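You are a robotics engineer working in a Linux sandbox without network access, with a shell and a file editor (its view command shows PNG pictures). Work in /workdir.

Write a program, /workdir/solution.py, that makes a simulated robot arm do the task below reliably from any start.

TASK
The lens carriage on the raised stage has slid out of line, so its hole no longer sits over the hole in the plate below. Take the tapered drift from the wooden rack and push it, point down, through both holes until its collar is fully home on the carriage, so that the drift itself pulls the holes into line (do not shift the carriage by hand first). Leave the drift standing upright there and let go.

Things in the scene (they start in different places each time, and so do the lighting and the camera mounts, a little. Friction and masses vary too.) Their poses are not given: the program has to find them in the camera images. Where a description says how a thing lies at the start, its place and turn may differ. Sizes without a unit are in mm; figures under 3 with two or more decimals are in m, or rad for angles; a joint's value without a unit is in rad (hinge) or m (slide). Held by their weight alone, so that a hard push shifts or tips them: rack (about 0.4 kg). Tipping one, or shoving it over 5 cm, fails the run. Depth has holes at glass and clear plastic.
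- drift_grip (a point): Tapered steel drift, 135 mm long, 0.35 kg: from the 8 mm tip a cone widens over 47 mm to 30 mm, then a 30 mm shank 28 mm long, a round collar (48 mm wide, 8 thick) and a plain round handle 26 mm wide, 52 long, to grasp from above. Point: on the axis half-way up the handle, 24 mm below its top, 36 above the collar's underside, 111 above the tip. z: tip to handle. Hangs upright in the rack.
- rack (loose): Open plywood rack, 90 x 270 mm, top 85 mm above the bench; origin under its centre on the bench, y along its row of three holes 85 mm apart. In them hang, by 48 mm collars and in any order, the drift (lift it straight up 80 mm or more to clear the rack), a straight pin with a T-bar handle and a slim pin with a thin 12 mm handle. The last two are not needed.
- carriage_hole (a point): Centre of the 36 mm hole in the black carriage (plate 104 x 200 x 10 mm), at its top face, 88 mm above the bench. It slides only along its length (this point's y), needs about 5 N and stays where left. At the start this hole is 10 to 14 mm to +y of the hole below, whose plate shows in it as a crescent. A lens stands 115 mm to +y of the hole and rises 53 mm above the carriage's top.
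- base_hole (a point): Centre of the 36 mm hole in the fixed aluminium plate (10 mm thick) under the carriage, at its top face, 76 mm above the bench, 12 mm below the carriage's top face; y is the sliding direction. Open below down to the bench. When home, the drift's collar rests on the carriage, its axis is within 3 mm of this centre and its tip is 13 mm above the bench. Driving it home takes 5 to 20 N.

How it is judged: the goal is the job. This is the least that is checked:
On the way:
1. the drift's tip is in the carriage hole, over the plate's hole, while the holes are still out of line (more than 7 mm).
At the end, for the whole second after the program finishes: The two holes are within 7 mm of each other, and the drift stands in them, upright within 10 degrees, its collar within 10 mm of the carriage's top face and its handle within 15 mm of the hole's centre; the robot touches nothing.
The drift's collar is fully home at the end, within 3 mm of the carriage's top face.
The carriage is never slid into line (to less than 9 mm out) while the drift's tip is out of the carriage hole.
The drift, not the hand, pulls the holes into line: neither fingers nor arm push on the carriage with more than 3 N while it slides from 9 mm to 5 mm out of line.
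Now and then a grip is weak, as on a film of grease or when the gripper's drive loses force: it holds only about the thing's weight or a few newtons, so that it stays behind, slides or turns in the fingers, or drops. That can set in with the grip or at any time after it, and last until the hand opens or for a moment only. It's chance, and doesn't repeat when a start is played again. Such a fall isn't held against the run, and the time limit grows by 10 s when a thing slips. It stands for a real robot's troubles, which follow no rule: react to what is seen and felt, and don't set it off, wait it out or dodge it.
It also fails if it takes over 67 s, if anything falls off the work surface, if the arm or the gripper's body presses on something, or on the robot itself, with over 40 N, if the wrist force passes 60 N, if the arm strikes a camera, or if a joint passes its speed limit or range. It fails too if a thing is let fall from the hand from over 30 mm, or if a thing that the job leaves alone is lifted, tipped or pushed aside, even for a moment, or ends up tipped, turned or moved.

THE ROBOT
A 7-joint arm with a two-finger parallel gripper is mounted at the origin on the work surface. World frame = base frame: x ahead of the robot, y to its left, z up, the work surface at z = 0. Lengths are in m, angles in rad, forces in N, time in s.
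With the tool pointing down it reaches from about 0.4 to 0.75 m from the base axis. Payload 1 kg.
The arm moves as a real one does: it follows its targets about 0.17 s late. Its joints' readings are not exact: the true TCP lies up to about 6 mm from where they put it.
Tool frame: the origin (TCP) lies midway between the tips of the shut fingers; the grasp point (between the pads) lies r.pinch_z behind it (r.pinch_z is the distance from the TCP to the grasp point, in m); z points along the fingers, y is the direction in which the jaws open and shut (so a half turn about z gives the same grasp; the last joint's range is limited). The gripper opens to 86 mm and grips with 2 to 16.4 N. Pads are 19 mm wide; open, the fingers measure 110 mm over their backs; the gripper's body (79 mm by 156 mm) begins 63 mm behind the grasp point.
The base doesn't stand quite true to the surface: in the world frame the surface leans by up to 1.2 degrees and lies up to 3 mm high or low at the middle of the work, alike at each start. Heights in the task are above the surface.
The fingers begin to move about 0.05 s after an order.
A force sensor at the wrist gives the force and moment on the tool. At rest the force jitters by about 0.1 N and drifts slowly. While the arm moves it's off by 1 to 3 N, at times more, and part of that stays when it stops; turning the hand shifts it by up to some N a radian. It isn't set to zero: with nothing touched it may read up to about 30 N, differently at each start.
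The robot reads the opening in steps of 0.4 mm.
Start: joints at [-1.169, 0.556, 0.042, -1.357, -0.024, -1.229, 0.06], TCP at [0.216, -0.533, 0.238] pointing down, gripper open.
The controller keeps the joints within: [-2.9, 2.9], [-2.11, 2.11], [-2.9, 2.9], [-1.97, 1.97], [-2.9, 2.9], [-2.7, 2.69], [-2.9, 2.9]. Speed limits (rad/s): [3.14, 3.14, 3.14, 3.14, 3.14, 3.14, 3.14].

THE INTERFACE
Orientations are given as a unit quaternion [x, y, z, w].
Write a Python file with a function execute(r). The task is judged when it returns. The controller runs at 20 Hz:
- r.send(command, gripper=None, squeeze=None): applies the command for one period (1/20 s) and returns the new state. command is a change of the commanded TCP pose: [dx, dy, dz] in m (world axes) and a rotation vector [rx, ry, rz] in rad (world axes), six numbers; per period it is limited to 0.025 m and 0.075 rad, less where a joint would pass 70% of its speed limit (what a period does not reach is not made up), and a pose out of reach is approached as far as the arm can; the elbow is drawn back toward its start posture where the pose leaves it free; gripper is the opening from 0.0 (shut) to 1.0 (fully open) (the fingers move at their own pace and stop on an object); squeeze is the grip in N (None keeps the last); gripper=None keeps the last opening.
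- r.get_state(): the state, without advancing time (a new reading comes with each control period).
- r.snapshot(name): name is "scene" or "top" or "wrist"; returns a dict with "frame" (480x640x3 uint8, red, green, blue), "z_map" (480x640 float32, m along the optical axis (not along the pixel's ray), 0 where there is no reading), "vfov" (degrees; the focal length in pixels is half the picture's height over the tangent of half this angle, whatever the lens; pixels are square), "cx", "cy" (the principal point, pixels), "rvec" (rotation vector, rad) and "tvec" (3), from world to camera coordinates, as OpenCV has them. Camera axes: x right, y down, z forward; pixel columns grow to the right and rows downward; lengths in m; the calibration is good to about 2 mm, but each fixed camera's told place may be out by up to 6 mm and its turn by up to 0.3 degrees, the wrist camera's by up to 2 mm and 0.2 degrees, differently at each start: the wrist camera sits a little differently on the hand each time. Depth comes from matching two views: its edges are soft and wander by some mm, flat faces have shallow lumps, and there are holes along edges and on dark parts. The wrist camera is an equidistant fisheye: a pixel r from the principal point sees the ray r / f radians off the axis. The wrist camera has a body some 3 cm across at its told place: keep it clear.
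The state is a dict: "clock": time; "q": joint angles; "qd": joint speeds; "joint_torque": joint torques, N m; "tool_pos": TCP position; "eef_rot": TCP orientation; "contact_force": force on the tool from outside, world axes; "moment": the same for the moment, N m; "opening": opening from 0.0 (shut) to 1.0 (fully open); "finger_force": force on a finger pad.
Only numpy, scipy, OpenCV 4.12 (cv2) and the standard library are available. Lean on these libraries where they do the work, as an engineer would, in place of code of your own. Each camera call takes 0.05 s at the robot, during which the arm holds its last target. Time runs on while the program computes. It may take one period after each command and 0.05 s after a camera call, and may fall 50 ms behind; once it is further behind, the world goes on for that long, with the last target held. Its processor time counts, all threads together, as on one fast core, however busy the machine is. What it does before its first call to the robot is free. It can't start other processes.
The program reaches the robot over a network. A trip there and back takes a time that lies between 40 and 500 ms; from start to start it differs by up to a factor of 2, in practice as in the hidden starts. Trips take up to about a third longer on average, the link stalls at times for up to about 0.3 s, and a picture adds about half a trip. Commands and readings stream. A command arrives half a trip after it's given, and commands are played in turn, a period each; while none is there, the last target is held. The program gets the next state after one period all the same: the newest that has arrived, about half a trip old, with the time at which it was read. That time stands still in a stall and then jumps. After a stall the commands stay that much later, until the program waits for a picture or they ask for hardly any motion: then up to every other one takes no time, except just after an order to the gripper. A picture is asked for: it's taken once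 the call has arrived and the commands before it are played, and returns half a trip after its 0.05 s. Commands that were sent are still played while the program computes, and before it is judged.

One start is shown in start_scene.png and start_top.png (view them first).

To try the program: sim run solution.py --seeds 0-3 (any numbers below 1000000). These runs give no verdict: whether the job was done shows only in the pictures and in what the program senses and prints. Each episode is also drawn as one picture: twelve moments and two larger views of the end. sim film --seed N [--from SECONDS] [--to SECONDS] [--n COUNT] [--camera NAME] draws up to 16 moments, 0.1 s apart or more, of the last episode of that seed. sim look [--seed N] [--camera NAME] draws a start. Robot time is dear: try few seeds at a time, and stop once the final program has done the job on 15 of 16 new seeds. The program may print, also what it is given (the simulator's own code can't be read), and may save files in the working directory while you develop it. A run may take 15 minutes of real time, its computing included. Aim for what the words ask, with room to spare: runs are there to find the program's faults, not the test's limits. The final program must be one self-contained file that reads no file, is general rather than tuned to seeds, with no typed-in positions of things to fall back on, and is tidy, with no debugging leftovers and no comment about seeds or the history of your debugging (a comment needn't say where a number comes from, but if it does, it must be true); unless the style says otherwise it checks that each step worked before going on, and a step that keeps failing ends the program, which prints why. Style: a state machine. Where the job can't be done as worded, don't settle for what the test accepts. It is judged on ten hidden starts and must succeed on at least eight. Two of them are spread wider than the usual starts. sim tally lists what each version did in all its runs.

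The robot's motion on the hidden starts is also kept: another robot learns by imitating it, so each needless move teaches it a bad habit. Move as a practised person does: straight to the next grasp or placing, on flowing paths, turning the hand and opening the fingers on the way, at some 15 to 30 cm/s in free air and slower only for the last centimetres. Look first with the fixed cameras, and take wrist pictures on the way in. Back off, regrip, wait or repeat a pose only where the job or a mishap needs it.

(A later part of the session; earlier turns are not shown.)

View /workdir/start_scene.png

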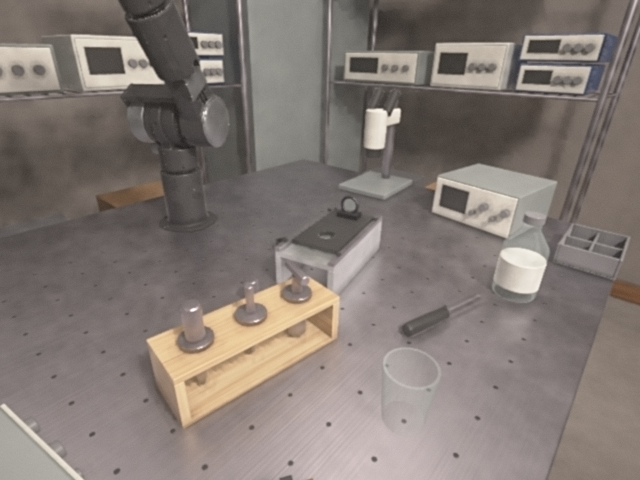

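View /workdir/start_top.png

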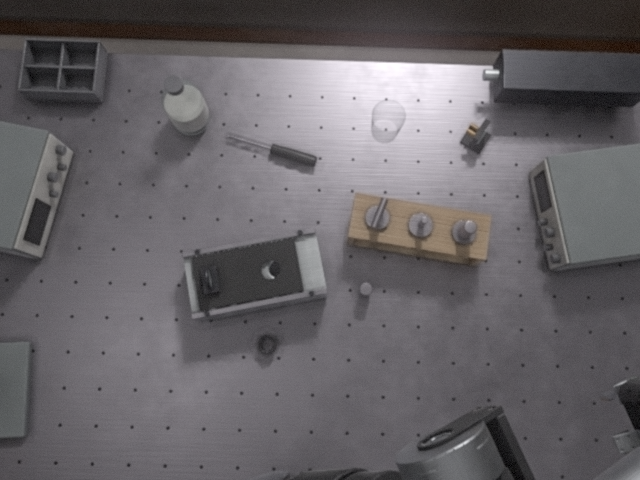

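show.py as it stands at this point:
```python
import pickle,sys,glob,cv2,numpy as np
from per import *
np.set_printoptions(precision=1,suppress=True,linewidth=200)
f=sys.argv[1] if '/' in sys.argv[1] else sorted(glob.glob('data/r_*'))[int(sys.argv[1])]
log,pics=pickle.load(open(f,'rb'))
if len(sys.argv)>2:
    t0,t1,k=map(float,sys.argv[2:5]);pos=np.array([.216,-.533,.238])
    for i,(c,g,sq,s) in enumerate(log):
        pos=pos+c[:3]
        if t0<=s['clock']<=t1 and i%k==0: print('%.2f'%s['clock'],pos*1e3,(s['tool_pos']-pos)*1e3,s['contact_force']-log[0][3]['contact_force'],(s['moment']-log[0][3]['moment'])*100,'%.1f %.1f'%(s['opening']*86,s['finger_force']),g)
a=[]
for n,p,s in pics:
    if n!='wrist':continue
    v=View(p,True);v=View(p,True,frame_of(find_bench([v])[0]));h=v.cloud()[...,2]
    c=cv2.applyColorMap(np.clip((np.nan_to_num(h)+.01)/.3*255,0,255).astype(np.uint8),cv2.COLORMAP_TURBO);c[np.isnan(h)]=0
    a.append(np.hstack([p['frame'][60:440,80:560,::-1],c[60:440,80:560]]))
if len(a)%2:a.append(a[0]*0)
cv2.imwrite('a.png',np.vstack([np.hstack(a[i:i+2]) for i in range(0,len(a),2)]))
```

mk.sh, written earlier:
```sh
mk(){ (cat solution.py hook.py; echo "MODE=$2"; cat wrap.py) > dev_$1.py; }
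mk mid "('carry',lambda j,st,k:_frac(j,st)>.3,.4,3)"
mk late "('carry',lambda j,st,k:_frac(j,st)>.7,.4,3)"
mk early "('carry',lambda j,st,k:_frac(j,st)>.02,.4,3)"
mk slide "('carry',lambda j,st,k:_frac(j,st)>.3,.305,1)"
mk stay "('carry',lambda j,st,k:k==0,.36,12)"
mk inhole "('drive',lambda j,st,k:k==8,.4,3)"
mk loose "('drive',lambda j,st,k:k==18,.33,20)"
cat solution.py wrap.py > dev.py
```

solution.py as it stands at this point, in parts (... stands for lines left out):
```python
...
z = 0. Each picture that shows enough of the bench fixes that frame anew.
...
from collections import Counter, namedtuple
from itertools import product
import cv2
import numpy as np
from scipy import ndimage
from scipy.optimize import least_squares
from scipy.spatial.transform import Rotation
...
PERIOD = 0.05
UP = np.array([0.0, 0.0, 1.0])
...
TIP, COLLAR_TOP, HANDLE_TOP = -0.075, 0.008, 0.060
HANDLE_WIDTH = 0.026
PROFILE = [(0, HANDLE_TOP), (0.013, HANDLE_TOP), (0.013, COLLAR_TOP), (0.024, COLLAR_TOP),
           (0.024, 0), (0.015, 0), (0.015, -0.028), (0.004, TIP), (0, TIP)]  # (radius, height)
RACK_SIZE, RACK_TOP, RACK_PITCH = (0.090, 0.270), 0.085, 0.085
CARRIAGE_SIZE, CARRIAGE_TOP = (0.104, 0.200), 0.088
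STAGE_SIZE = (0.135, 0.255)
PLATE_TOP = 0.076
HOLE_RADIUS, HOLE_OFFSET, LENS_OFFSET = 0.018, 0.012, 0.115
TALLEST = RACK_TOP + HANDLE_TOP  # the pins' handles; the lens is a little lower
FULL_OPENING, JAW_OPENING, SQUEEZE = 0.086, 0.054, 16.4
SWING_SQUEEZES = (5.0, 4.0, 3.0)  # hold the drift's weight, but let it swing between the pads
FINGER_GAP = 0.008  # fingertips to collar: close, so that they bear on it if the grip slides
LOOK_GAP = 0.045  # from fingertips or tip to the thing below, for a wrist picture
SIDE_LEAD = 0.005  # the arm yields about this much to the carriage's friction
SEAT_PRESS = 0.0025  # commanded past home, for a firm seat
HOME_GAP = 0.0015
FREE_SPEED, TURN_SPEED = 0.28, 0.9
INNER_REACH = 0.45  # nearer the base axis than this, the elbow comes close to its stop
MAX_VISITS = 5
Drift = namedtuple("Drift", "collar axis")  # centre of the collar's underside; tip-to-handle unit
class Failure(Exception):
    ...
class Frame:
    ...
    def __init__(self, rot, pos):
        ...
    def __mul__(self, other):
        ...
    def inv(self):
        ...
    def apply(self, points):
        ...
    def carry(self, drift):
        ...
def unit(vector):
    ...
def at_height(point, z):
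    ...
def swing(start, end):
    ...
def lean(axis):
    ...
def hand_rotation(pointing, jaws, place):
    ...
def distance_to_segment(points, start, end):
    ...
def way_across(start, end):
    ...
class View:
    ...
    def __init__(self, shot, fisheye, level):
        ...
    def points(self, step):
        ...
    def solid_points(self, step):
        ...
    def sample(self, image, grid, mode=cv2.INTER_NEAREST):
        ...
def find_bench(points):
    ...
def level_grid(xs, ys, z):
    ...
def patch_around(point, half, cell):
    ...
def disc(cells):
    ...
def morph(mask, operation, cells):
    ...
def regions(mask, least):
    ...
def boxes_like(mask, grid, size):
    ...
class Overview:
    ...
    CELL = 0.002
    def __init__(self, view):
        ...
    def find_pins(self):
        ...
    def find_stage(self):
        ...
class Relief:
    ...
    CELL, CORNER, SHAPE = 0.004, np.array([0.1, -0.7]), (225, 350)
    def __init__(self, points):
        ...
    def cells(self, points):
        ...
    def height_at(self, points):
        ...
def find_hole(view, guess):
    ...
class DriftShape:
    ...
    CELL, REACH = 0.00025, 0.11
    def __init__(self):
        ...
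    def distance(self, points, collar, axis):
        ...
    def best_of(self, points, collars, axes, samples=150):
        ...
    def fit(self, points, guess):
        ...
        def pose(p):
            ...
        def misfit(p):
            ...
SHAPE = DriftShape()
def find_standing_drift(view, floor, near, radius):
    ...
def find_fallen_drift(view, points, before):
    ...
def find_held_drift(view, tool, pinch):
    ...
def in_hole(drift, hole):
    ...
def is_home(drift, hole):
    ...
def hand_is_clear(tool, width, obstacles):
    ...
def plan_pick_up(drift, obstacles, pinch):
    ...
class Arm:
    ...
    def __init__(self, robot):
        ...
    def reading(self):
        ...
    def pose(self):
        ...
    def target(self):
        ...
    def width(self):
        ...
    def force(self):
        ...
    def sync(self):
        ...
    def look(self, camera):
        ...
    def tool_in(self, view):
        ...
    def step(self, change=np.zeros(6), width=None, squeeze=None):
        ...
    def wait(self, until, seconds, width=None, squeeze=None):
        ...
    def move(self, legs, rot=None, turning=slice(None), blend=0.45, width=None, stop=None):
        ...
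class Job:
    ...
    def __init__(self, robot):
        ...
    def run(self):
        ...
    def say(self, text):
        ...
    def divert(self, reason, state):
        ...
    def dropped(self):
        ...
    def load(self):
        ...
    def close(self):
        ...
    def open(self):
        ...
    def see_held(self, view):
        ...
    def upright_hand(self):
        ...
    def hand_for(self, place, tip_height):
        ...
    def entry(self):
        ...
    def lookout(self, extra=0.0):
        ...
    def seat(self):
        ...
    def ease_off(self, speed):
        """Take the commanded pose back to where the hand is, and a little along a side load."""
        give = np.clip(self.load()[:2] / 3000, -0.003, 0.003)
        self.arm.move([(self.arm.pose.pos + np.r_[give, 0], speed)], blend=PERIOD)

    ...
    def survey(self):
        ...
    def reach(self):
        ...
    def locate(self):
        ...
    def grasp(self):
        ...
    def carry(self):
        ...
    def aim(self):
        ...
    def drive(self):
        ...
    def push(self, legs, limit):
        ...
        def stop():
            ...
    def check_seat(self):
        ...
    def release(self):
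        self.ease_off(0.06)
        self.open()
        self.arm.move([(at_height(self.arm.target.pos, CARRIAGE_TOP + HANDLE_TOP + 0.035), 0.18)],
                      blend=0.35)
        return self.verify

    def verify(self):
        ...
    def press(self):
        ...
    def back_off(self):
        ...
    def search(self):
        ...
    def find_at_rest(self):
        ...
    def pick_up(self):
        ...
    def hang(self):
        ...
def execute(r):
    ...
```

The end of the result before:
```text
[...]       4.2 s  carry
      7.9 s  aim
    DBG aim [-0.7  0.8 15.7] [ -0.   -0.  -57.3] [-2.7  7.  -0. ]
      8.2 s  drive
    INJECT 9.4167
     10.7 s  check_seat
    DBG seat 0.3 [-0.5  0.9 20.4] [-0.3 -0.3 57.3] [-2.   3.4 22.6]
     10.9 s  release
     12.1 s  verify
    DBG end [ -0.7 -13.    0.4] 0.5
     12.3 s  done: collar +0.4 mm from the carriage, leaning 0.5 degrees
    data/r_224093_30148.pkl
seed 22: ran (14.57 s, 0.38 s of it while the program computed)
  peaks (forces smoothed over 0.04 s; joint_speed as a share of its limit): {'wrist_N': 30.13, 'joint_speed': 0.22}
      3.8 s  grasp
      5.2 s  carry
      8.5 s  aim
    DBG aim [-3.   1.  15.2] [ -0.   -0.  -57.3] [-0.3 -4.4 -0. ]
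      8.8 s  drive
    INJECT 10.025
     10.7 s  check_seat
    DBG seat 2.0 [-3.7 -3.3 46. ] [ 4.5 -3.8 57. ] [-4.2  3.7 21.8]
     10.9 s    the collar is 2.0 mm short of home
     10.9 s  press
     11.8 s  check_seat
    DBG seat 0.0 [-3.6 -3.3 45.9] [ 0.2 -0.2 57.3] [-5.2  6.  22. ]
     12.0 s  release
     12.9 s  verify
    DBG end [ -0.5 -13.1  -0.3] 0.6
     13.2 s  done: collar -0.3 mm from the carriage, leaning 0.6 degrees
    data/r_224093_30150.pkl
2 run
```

```bash
cd /workdir; python3 - <<'E'
s=open('solution.py').read()
def rep(a,b):
    global s
    assert s.count(a)==1,a
    s=s.replace(a,b)
rep('''and a little along a side load."""
        give = np.clip(self.load()[:2] / 3000, -0.003, 0.003)
        self.arm.move([(self.arm.pose.pos + np.r_[give, 0], speed)], blend=PERIOD)''','''and a little on along the load."""
        give = np.clip(self.load() / [3000, 3000, 8000], -0.003, 0.003)
        self.arm.move([(self.arm.pose.pos + give, speed)], blend=PERIOD)''')
rep("CARRIAGE_TOP + HANDLE_TOP + 0.035), 0.18)],\n                      blend=0.35)","CARRIAGE_TOP + HANDLE_TOP + LOOK_GAP), 0.2)],\n                      blend=0.35)")
open('solution.py','w').write(s)
E
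. ./mk.sh; sim run dev.py --seeds 100-107 | grep -Ev 'survey|reach$|locate$|printed|drawn|grasp$|carry$|aim$|drive$|seat$|release$|verify$'
cat > t9.py <<'E'
from solution import *
import pickle,glob,sys
I=Frame(Rotation.identity(),np.zeros(3))
def gap(shot,hole,sl):
    # carriage's end against the plate's end, from the two depth steps
    v=View(shot,True,I);a=np.arange(-.125,-.03,.00025);b=np.arange(-.035,.036,.002);out=[]
    for z,th in((.088,.082),(.076,.06)):
        g=hole+a[:,None,None]*sl+b[None,:,None]*np.cross(sl,UP);g[...,2]=z
        gr=np.median(v.sample(v.rgb.mean(2),g,cv2.INTER_LINEAR),1);h=np.nanmedian(v.sample(v.cloud[...,2],g),1)
        k=np.argmax(np.nan_to_num(h)>th);out.append(a[k])
    return (out[0]-out[1])*1e3
for f in sorted(glob.glob('data/r_*')):
    log,pics=pickle.load(open(f,'rb'))
    ff=np.array([l[3]['finger_force'] for l in log]);w=np.array([l[3]['opening']*86 for l in log])
    if len(pics)!=6: continue
    h,sl=Overview(View(pics[1][1],False,I)).find_stage();h=find_hole(View(pics[3][1],True,I),h)
    if h is None: continue
    k=np.nonzero(ff>13)[0];g0,g1=gap(pics[3][1],h,sl),gap(pics[5][1],h,sl)
    print(f,'gap %.1f -> %.1f moved %.1f'%(g0,g1,g0-g1),'min finger',ff[k[0]:k[-1]].min().round(1))
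E
python3 -W ignore t9.py
```

```text
seed 100: ran (13.59 s, 0.38 s of it while the program computed)
  peaks (forces smoothed over 0.04 s; joint_speed as a share of its limit): {'wrist_N': 7.78, 'joint_speed': 0.14}
    DBG aim [-1. -0. 16.] [ -0.   -0.  -57.3] [-0.7  1.7  0. ]
    DBG seat -0.2 [-0.6  0.3 16.1] [-0.  -0.3 57.3] [-1.7  5.6  8.4]
    DBG end [ -0.6 -13.5  -0.2] 0.4
     12.2 s  done: collar -0.2 mm from the carriage, leaning 0.4 degrees
    data/r_224138_31964.pkl
seed 101: ran (14.8 s, 0.42 s of it while the program computed)
  peaks (forces smoothed over 0.04 s; joint_speed as a share of its limit): {'wrist_N': 15.18, 'joint_speed': 0.18}
    DBG aim [-2.4  1.1 15.3] [ -0.   -0.  -57.3] [-0.7  0.8  0. ]
    DBG seat -0.7 [-1.6  0.9 15.3] [ 0.4 -0.3 57.3] [-2.8  8.6 10. ]
    DBG end [ -0.3 -14.   -0.9] 1.5
     13.4 s  done: collar -0.9 mm from the carriage, leaning 1.5 degrees
    data/r_224135_31966.pkl
seed 102: ran (12.93 s, 0.12 s of it while the program computed)
  peaks (forces smoothed over 0.04 s; joint_speed as a share of its limit): {'wrist_N': 15.93, 'joint_speed': 0.2}
    DBG aim [-2.1  0.6 15.4] [ -0.   -0.  -57.3] [4.9 4.3 0. ]
    DBG seat -0.2 [-1.5  0.9 15.3] [ 0.2 -0.2 57.3] [-5.5  6.  15.7]
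    DBG end [ -1.6 -13.7  -0.1] 0.4
     11.6 s  done: collar -0.1 mm from the carriage, leaning 0.4 degrees
    data/r_224131_31967.pkl
seed 103: ran (16.5 s, 0.27 s of it while the program computed)
  peaks (forces smoothed over 0.04 s; joint_speed as a share of its limit): {'wrist_N': 18.81, 'joint_speed': 0.21}
    DBG aim [-0.6  0.9 20.6] [ -0.   -0.  -57.3] [-0.7 -2.4  0. ]
    DBG seat 0.2 [-0.1  0.9 20.6] [ 0.5 -0.5 57.3] [-6.5  8.6 13.6]
    DBG end [ -1.2 -12.6  -0.1] 0.1
     15.1 s  done: collar -0.1 mm from the carriage, leaning 0.1 degrees
    data/r_224137_31971.pkl
seed 104: ran (13.28 s, 0.11 s of it while the program computed)
  peaks (forces smoothed over 0.04 s; joint_speed as a share of its limit): {'wrist_N': 8.23, 'joint_speed': 0.22}
    DBG aim [-1.2  0.3 16.2] [ -0.   -0.  -57.3] [10.4  3.6 -0. ]
    DBG seat -0.8 [-0.9  0.5 16.4] [ 0.1 -0.2 57.3] [-2.4  5.4  8.7]
    DBG end [ -1.  -13.3  -0.8] 0.1
     11.9 s  done: collar -0.8 mm from the carriage, leaning 0.1 degrees
    data/r_224153_595.pkl
seed 105: ran (13.58 s, 0.4 s of it while the program computed)
  peaks (forces smoothed over 0.04 s; joint_speed as a share of its limit): {'wrist_N': 15.34, 'joint_speed': 0.18}
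    DBG aim [-2.4  2.  14.9] [ -0.   -0.  -57.3] [0.3 8.2 0. ]
    DBG seat 0.1 [-1.5  2.  15. ] [ 0.2 -0.1 57.3] [-6.9  4.5 16.3]
    DBG end [ -1.2 -14.3   0.1] 0.5
     12.1 s  done: collar +0.1 mm from the carriage, leaning 0.5 degrees
    data/r_224157_868.pkl
seed 106: ran (15.21 s, 0.31 s of it while the program computed)
  peaks (forces smoothed over 0.04 s; joint_speed as a share of its limit): {'wrist_N': 14.9, 'joint_speed': 0.19}
    DBG aim [-1.3  0.5 15.6] [ -0.   -0.  -57.3] [-1.5 -2.2 -0. ]
    DBG seat -0.2 [-0.8  0.4 15.7] [ 0.4 -0.4 57.3] [-5.5  7.5 11. ]
    DBG end [ -0.9 -11.9  -0.5] 0.3
     13.8 s  done: collar -0.5 mm from the carriage, leaning 0.3 degrees
    data/r_224157_955.pkl
seed 107: ran (14.15 s, 0.28 s of it while the program computed)
  peaks (forces smoothed over 0.04 s; joint_speed as a share of its limit): {'wrist_N': 14.59, 'joint_speed': 0.16}
    DBG aim [-1.6  1.6 15.5] [ -0.   -0.  -57.3] [1.8 3.8 0. ]
    DBG seat -0.1 [-1.   1.1 15.6] [ 0.4 -0.2 57.3] [-7.8  5.4 12.8]
    DBG end [ -1.6 -12.   -0.3] 0.6
     12.8 s  done: collar -0.3 mm from the carriage, leaning 0.6 degrees
    data/r_224157_958.pkl
8 run
data/r_223378_4970.pkl gap 42.5 -> 29.5 moved 13.0 min finger 16.4
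data/r_223379_4969.pkl gap 42.5 -> 29.5 moved 13.0 min finger 16.4
data/r_223379_4972.pkl gap 42.8 -> 30.5 moved 12.3 min finger 16.4
data/r_223380_4968.pkl gap 40.3 -> 29.3 moved 11.0 min finger 16.4
data/r_223403_6050.pkl gap 40.5 -> 31.5 moved 9.0 min finger 16.4
data/r_223405_5984.pkl gap 40.3 -> 28.8 moved 11.5 min finger 16.3
data/r_223405_6021.pkl gap 40.5 -> 29.5 moved 11.0 min finger 16.4
data/r_223406_6024.pkl gap 40.3 -> 27.8 moved 12.5 min finger 16.4
data/r_223506_12345.pkl gap 42.8 -> 30.8 moved 12.0 min finger 16.4
data/r_223657_14344.pkl gap 40.8 -> 40.0 moved 0.8 min finger 16.4
Traceback (most recent call last):
  File "/workdir/t9.py", line 19, in <module>
    print(f,'gap %.1f -> %.1f moved %.1f'%(g0,g1,g0-g1),'min finger',ff[k[0]:k[-1]].min().round(1))
                                                                        ~^^^
IndexError: index 0 is out of bounds for axis 0 with size 0
```

```bash
cd /workdir; sed -i 's/if len(pics)!=6: continue/if len(pics)!=6 or ff.size==0 or ff.max()<13 or f<"data\/r_2237": continue/' t9.py; python3 -W ignore t9.py
```

```text
data/r_223888_23784.pkl gap 40.3 -> 29.0 moved 11.3 min finger 16.4
data/r_224064_28372.pkl gap 43.3 -> 29.8 moved 13.5 min finger 0.0
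data/r_224071_28371.pkl gap 41.3 -> 29.5 moved 11.8 min finger 0.0
data/r_224093_30148.pkl gap 40.8 -> 30.3 moved 10.5 min finger 0.2
data/r_224131_31967.pkl gap 44.0 -> 31.5 moved 12.5 min finger 16.4
data/r_224135_31966.pkl gap 41.8 -> 28.3 moved 13.5 min finger 16.4
data/r_224137_31971.pkl gap 39.8 -> 29.5 moved 10.3 min finger 16.4
data/r_224138_31964.pkl gap 44.3 -> 31.8 moved 12.5 min finger 16.4
data/r_224153_595.pkl gap 42.5 -> 29.8 moved 12.8 min finger 16.4
data/r_224157_868.pkl gap 43.0 -> 31.0 moved 12.0 min finger 16.4
data/r_224157_955.pkl gap 39.8 -> 28.5 moved 11.3 min finger 16.4
data/r_224157_958.pkl gap 40.0 -> 29.5 moved 10.5 min finger 16.4
```

```bash
cd /workdir; python3 show.py data/r_224137_31971.pkl 5.3 11.2 2 | cut -c1-130; sed -n '/^def find_standing/,$p' solution.py | head -150
```

```text
5.32 [432.7 318.3 144.4] [ 0.1  6.6 41.4] [-0.5  0.5  0.5] [  0.3 -62.7   1. ] 54.1 0.0 None
5.42 [432.6 318.2 130.4] [ 2.1  6.1 46.8] [0.5 1.4 0.4] [  1.7 -64.    0.9] 54.1 0.0 None
5.52 [432.5 318.1 117.2] [ 1.1  2.8 45.9] [ 0.2 -0.   0.1] [ -1.7 -62.4   0.2] 54.1 0.0 None
5.62 [432.5 318.1 107.3] [ 1.   1.3 41.9] [-0.7 -0.2 -0.1] [ -1.7 -63.6   0.1] 54.1 0.0 None
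5.72 [432.4 318.1 101.2] [ 1.   1.  34.2] [-0.6  1.5  0.5] [  0.2 -62.4   0.5] 54.1 0.0 None
5.82 [432.4 318.1  98.8] [ 0.7  0.7 23.3] [-0.5  0.  -0.7] [ -0.4 -63.5  -0.4] 54.1 0.0 None
5.92 [432.4 318.1  98.6] [ 0.2  0.4 12.8] [-0.4  0.6 -0.4] [ -1.  -62.6   1.1] 54.1 0.0 0.0
6.02 [432.4 318.1  98.6] [-0.1  0.3  5.8] [-0.   0.3 -0.7] [ -0.2 -63.5   0.7] 54.1 0.0 None
6.12 [432.4 318.1  98.6] [-0.1  0.2  2.4] [-0.2  0.2 -0.3] [ -0.5 -62.1   0.3] 52.7 0.0 None
6.22 [432.4 318.1  98.6] [-0.2  0.1  1.2] [-0.3  0.2  0.2] [ -1.7 -62.9   0.7] 38.6 0.0 None
6.32 [432.4 318.1  98.6] [-0.7 -0.3  0.6] [-0.3  0.5  1.5] [  3.7 -61.2   0.3] 25.6 16.4 None
6.42 [432.4 318.1  99.4] [-0.7 -0.3 -0.2] [0.2 1.1 3. ] [ 12.9 -72.5  -0.7] 25.6 16.4 None
6.52 [432.4 318.1 104.1] [-0.8 -0.3 -4.9] [0.2 1.  3.4] [ 10.3 -67.2  -0.3] 25.6 16.4 None
6.62 [432.5 318.1 115.2] [ -0.8  -0.3 -16. ] [-0.4  0.4  3.6] [  3.1 -58.5  -0.3] 25.6 16.4 None
6.72 [432.6 318.2 131.9] [ -0.9  -0.4 -32.7] [ 0.5  0.5 -1. ] [  5.2 -75.8   0.5] 25.6 16.4 None
6.82 [432.8 318.2 150.7] [ -3.7  -2.1 -51. ] [-1.  -0.4 -4.1] [  1.9 -65.4   0.1] 25.6 16.4 None
6.92 [432.9 318.3 169.7] [ -3.8  -2.1 -62.2] [ 0.5  0.4 -5.8] [  5.7 -73.    0.9] 25.6 16.4 None
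7.02 [433.  318.4 188.7] [ -2.3  -1.5 -64.2] [ 0.5 -0.2 -2.9] [ -0.6 -65.1   0.2] 25.6 16.4 None
7.12 [433.1 318.4 207.6] [ -2.1  -1.2 -65.4] [-0.7  0.6 -2.8] [  0.1 -62.4   0.2] 25.6 16.4 None
7.22 [433.3 318.5 226.6] [ -2.   -1.2 -66. ] [-0.4  0.2 -4.3] [  1.6 -63.8  -0.3] 25.6 16.4 None
7.32 [433.5 317.5 244.7] [ -2.   -0.  -65.3] [ 0.9 -0.7 -2.8] [  0.8 -62.7   0.8] 25.6 16.4 None
7.42 [434.3 310.7 259.1] [ -2.7   6.9 -60.7] [ 0.2  0.1 -3.7] [  0.7 -62.7   0.4] 25.6 16.4 None
7.52 [436.1 294.5 266.9] [ -4.3  23.2 -49.8] [ 0.   1.1 -3.2] [  1.7 -64.5   1.7] 25.6 16.4 None
7.62 [438.8 270.1 269.3] [ -6.9  47.1 -34.1] [-0.8 -0.2 -3. ] [  3.6 -64.5   0.6] 25.6 16.4 None
7.72 [441.7 242.6 269.5] [-10.6  71.6 -19.4] [-0.6  1.4 -3.7] [ 17.1 -59.5   1.5] 25.6 16.4 None
7.82 [444.7 214.8 269.6] [-11.5  85.8  -8.6] [-1.6  0.5 -1.9] [  4.9 -47.1  -0.4] 25.6 16.4 None
7.92 [447.7 187.1 269.7] [-7.7 92.3 -0.7] [-0.1  1.3 -0.8] [  8.1 -75.7   0.4] 25.6 16.4 None
8.02 [450.6 159.3 269.8] [-9.7 93.4  0.3] [-0.3  0.2 -3.1] [  0.8 -58.    1. ] 25.6 16.4 None
8.12 [453.6 131.6 269.9] [-9.  94.   1.2] [-0.6 -0.4 -4.4] [  0.9 -63.3   0.8] 25.6 16.4 None
8.22 [456.6 103.9 269.9] [-9.  94.1  1.6] [-0.7 -0.4 -3.2] [ -0.  -63.5   0.6] 25.6 16.4 None
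8.32 [459.6  76.1 270. ] [-8.9 94.2  1.7] [-0.9  0.1 -3.7] [  1.6 -61.9   0.8] 25.6 16.4 None
8.42 [462.5  48.4 270.1] [-8.8 94.2  1.8] [-0.5 -0.6 -2.5] [ -0.6 -63.    0.3] 25.6 16.4 None
8.52 [465.5  20.6 270.2] [-8.7 94.2  1.9] [-0.6  1.5 -2.6] [  1.  -63.4   1.8] 25.6 16.4 None
8.62 [468.5  -7.1 270.2] [-8.6 94.2  1.9] [-0.6  0.4 -3.7] [  1.7 -61.2   1.1] 25.6 16.4 None
8.72 [471.5 -34.8 270.3] [-8.6 94.3  2. ] [-0.4  0.4 -3.2] [  0.1 -66.6   0.5] 25.6 16.4 None
8.82 [474.4 -62.6 270.4] [-10.1  94.1   2.5] [-0.5  1.6 -4.5] [  1.1 -64.1   1.6] 25.6 16.4 None
8.92 [477.4 -90.3 270.5] [-11.4  94.    3.1] [-1.6  1.7 -3.6] [ -1.9 -56.6   0.4] 25.6 16.4 None
9.02 [ 480.4 -118.1  270.6] [-10.6  94.3   3.4] [ 0.2  0.6 -2.5] [  1.5 -63.5   1.1] 25.6 16.4 None
9.12 [ 483.4 -145.8  270.6] [-10.7  94.5   3.3] [-0.7  1.6 -4.3] [  1.3 -62.7   0.8] 25.6 16.4 None
9.22 [ 486.3 -173.6  270.7] [-10.5  94.7   3.3] [-0.1  1.1 -4.4] [  0.4 -65.9   0.5] 25.6 16.4 None
9.32 [ 489.3 -201.3  270.8] [-10.6  94.9   3.2] [-1.   1.2 -3.3] [  0.6 -62.2   1.1] 25.6 16.4 None
9.42 [ 492.3 -229.   270.9] [-10.4  94.9   3.3] [-0.7  0.2 -5.6] [  2.  -63.3   0.9] 25.6 16.4 None
9.52 [ 495.3 -256.8  271. ] [-10.9  94.    3.3] [-0.5 -1.2 -4.4] [  2.6 -63.1   1.6] 25.6 16.4 None
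9.62 [ 498.2 -284.5  271. ] [-12.1  92.3   3.6] [-1.3 -0.9 -3.5] [ -4.2 -60.3   0.9] 25.6 16.4 None
9.72 [ 501.1 -311.6  270.6] [-11.9  92.1   4. ] [-0.7  2.  -4.1] [ -1.2 -61.8   0.4] 25.6 16.4 None
9.82 [ 503.6 -335.   267.2] [-10.8  89.1   7.2] [-0.5  0.8 -2.8] [  4.  -63.9   0.6] 25.6 16.4 None
9.92 [ 505.3 -351.7  258.4] [-9.7 77.8 16. ] [ 0.5  1.4 -3.3] [ -1.3 -61.9   0.3] 25.6 16.4 None
10.02 [ 506.3 -361.7  245.2] [-7.8 60.5 28.4] [ 0.7  0.4 -3.1] [ -3.2 -63.3   0.4] 25.6 16.4 None
10.12 [ 506.8 -367.3  233.1] [-5.9 41.6 37.3] [ 0.   0.7 -3.3] [ -8.5 -63.6   0.3] 25.6 16.4 None
10.22 [ 507.1 -370.2  226.4] [-5.1 25.7 36.5] [-0.7 -0.4 -2.5] [-12.4 -67.4   1.1] 25.6 16.4 None
10.32 [ 507.2 -371.1  224.4] [-3.8 15.  26.1] [-0.2 -0.1 -3. ] [ -9.2 -63.    0.6] 25.6 16.4 None
10.83 [ 507.3 -371.1  223.8] [0.9 0.  2.7] [-0.6  0.4 -3.6] [  0.4 -61.7   0.8] 25.6 16.4 None
10.93 [ 508.5 -370.7  217.5] [-0.8 -0.4  8.1] [-0.4  0.3 -3.6] [ -0.5 -62.2   0.3] 25.6 16.4 None
11.03 [ 510.7 -370.   205.7] [-3.3 -1.1 19.7] [-0.5  0.3 -3.2] [ -0.5 -63.5  -0.1] 25.6 16.4 None
11.13 [ 512.2 -369.5  195.3] [-4.6 -1.8 29.1] [-0.3  0.3 -3. ] [ -0.2 -61.5  -0.1] 25.6 16.4 None
def find_standing_drift(view, floor, near, radius):
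    """The drift where it stands by its collar on a face at height `floor`, or None.

    Of the three pins only the drift has a broad flat top.
    """
    cell = 0.001
    grid = patch_around(at_height(near, floor + HANDLE_TOP), radius, cell)
    top = np.abs(view.sample(view.cloud[..., 2], grid) - grid[..., 2]) < 0.005
    tops = regions(morph(morph(top, cv2.MORPH_CLOSE, 1), cv2.MORPH_OPEN, 9), 250)
    points = view.points(2)
    points = points[points[:, 2] > floor + 0.004]
    for region in tops:
        guess = Drift(at_height(grid[region].mean(axis=0), floor), UP)
        drift, share = SHAPE.fit(points, guess)
        if share > 0.6:
            return drift
    return None


def find_fallen_drift(view, points, before):
    """The drift in any pose, among the points that stand above the earlier relief; or None."""
    fresh = points[points[:, 2] > before.height_at(points) + 0.010]
    cells = before.cells(fresh)
    mask = np.zeros(before.top.shape, bool)
    mask[cells] = True
    heading, rise, slide = (a.reshape(-1, 1) for a in np.meshgrid(
        np.radians(np.arange(0, 360, 12)), np.radians([-13, 0, 15, 35, 55, 70, 85]),
        np.arange(-0.03, 0.051, 0.01)))
    axes = np.hstack([np.cos(heading) * np.cos(rise), np.sin(heading) * np.cos(rise), np.sin(rise)])
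    for region in sorted(regions(morph(mask, cv2.MORPH_CLOSE, 2), 25), key=np.sum, reverse=True)[:3]:
        lump = fresh[region[cells]]
        middle = lump.mean(axis=0)
        middle += 0.011 * unit(middle - view.camera.pos)  # from the seen surface to the axis
        collars = middle - slide * axes
        likeliest = SHAPE.best_of(lump, collars, axes)
        reverse = axes @ likeliest.axis < 0  # cone and handle are easily confused
        unfiltered = view.points(2)  # these keep the collar's rim, which fixes the lengthwise place
        unfiltered = unfiltered[(np.linalg.norm(unfiltered - middle, axis=1) < 0.11) & (unfiltered[:, 2] > 0.004)]
        nudges, fits = np.linspace(-0.012, 0.012, 13)[:, None], []
        for drift in (likeliest, SHAPE.best_of(lump, collars[reverse], axes[reverse])):
            drift, _ = SHAPE.fit(lump, SHAPE.fit(lump, drift)[0])
            near = unfiltered[SHAPE.distance(unfiltered, *drift) < 0.012]
            drift = SHAPE.best_of(near, drift.collar + nudges * drift.axis, drift.axis + 0 * nudges, 500)
            drift, _ = SHAPE.fit(near, drift)
            fits.append((np.count_nonzero(np.abs(SHAPE.distance(lump, *drift)) < 0.0015), drift))
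        explained, drift = max(fits, key=lambda fit: fit[0])
        if explained > max(100, 0.5 * len(lump)):
            return drift
    return None


def find_held_drift(view, tool, pinch):
    """The drift in the tool's frame, however it has slid or turned between the pads, or None."""
    points = tool.inv().apply(view.points(2))
    points = points[(np.abs(points[:, 1]) < 0.009) & (points[:, 2] > -0.06)
                    & (np.linalg.norm(points, axis=1) < 0.07)]
    if len(points) < 100:
        return None
    turn, slide, side = (a.reshape(-1, 1) for a in np.meshgrid(
        np.radians(np.arange(-105, 106, 5)), np.arange(0.018, 0.072, 0.004), [-0.006, 0, 0.006]))
    axes = np.hstack([np.sin(turn), 0 * turn, -np.cos(turn)])
    collars = -pinch * UP - slide * axes + side * np.cross(axes, [0, 1, 0])
    rough = SHAPE.best_of(points, collars, axes)
    points = tool.inv().apply(view.points(2))
    on_fingers = (np.abs(points[:, 1]) > 0.010) & (np.abs(points[:, 0]) < 0.015) & (points[:, 2] < 0.003)
    drift, share = SHAPE.fit(points[~on_fingers], rough)
    if share < 0.5:
        return None
    return Drift(drift.collar, -UP) if lean(-drift.axis) < 2 else drift  # less is the fit's noise


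def in_hole(drift, hole):
    """Whether the tip is down through the plate, under the carriage's hole."""
    tip = drift.collar + TIP * drift.axis
    return tip[2] < PLATE_TOP - 0.005 and np.linalg.norm((drift.collar - hole)[:2]) < 0.045


def is_home(drift, hole):
    return in_hole(drift, hole) and drift.collar[2] - CARRIAGE_TOP < HOME_GAP + 0.0005 and lean(drift.axis) < 4


def hand_is_clear(tool, width, obstacles):
    """Whether the fingers, body and camera can come in to this pose along the fingers."""
    x, y, z = tool.inv().apply(obstacles).T
    margin = 0.003
    backs = width / 2 + 0.012 + 0.3 * np.maximum(-z - 0.03, 0)
    fingers = (np.abs(x) < 0.010 + margin) & (np.abs(y) < backs + margin) & (z < margin)
    body = (np.abs(x) < 0.040 + margin) & (np.abs(y) < 0.078 + margin) & (z < -0.074 + margin)
    camera = (np.hypot(x - 0.079, y - 0.019) < 0.03) & (z < -0.12)
    return np.count_nonzero(fingers | body | camera) < 4


def plan_pick_up(drift, obstacles, pinch):
    """The least tilted clear grasp across the handle of a fallen drift: (pose, width) or None."""
    obstacles = obstacles[(np.linalg.norm((obstacles - drift.collar)[:, :2], axis=1) < 0.22)
                          & (SHAPE.distance(obstacles, *drift) > 0.010)]
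    across = unit(np.cross(UP, drift.axis))
    tilts = sorted(product(np.radians([0, 15, -15, 30, -30]), repeat=2), key=np.linalg.norm)
    for (pitch, roll), height, width in product(tilts, (0.040, 0.032, 0.047), (0.050, 0.036)):
        tilt = Rotation.from_rotvec(roll * drift.axis) * Rotation.from_rotvec(pitch * across)
        pointing = tilt.apply(-UP)
        tcp = drift.collar + height * drift.axis + pinch * pointing
        lowest = tcp[2] - 0.010 * abs(np.sin(pitch)) - (width / 2 + 0.012) * abs(np.sin(roll))
        back_off = max(0.003 - lowest, 0) / -pointing[2]
        tool = Frame(hand_rotation(pointing, tilt.apply(across), tcp), tcp - back_off * pointing)
        if back_off < 0.007 and hand_is_clear(tool, width, obstacles):
            return tool, width
    return None


# ------------------------------------------------------------------------------------ the arm

class Arm:
    """Streams smooth paths, given in the level frame, and keeps track of the commanded pose."""

    def __init__(self, robot):
        self.robot = robot
        self.level = Frame(Rotation.identity(), np.zeros(3))
        self.state = robot.get_state()
        self.command = self.reading()
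        shot = robot.snapshot("wrist")
        self.tool_in_camera = Frame(Rotation.from_rotvec(shot["rvec"]), shot["tvec"]) * self.reading()

    def reading(self):
        return Frame(Rotation.from_quat(self.state["eef_rot"]), self.state["tool_pos"])

    @property
    def pose(self):
        return self.level.inv() * self.reading()

    @property
    def target(self):
        return self.level.inv() * self.command

    @property
    def width(self):
        return self.state["opening"] * FULL_OPENING

    @property
    def force(self):
        return self.state["contact_force"]

    def sync(self):
        """At rest and unloaded, the reading tells where the commanded pose is."""
        self.command = self.reading()

    def look(self, camera):
        view = View(self.robot.snapshot(camera), camera == "wrist", self.level)
        self.level, self.state = view.level, self.robot.get_state()
        return view
```

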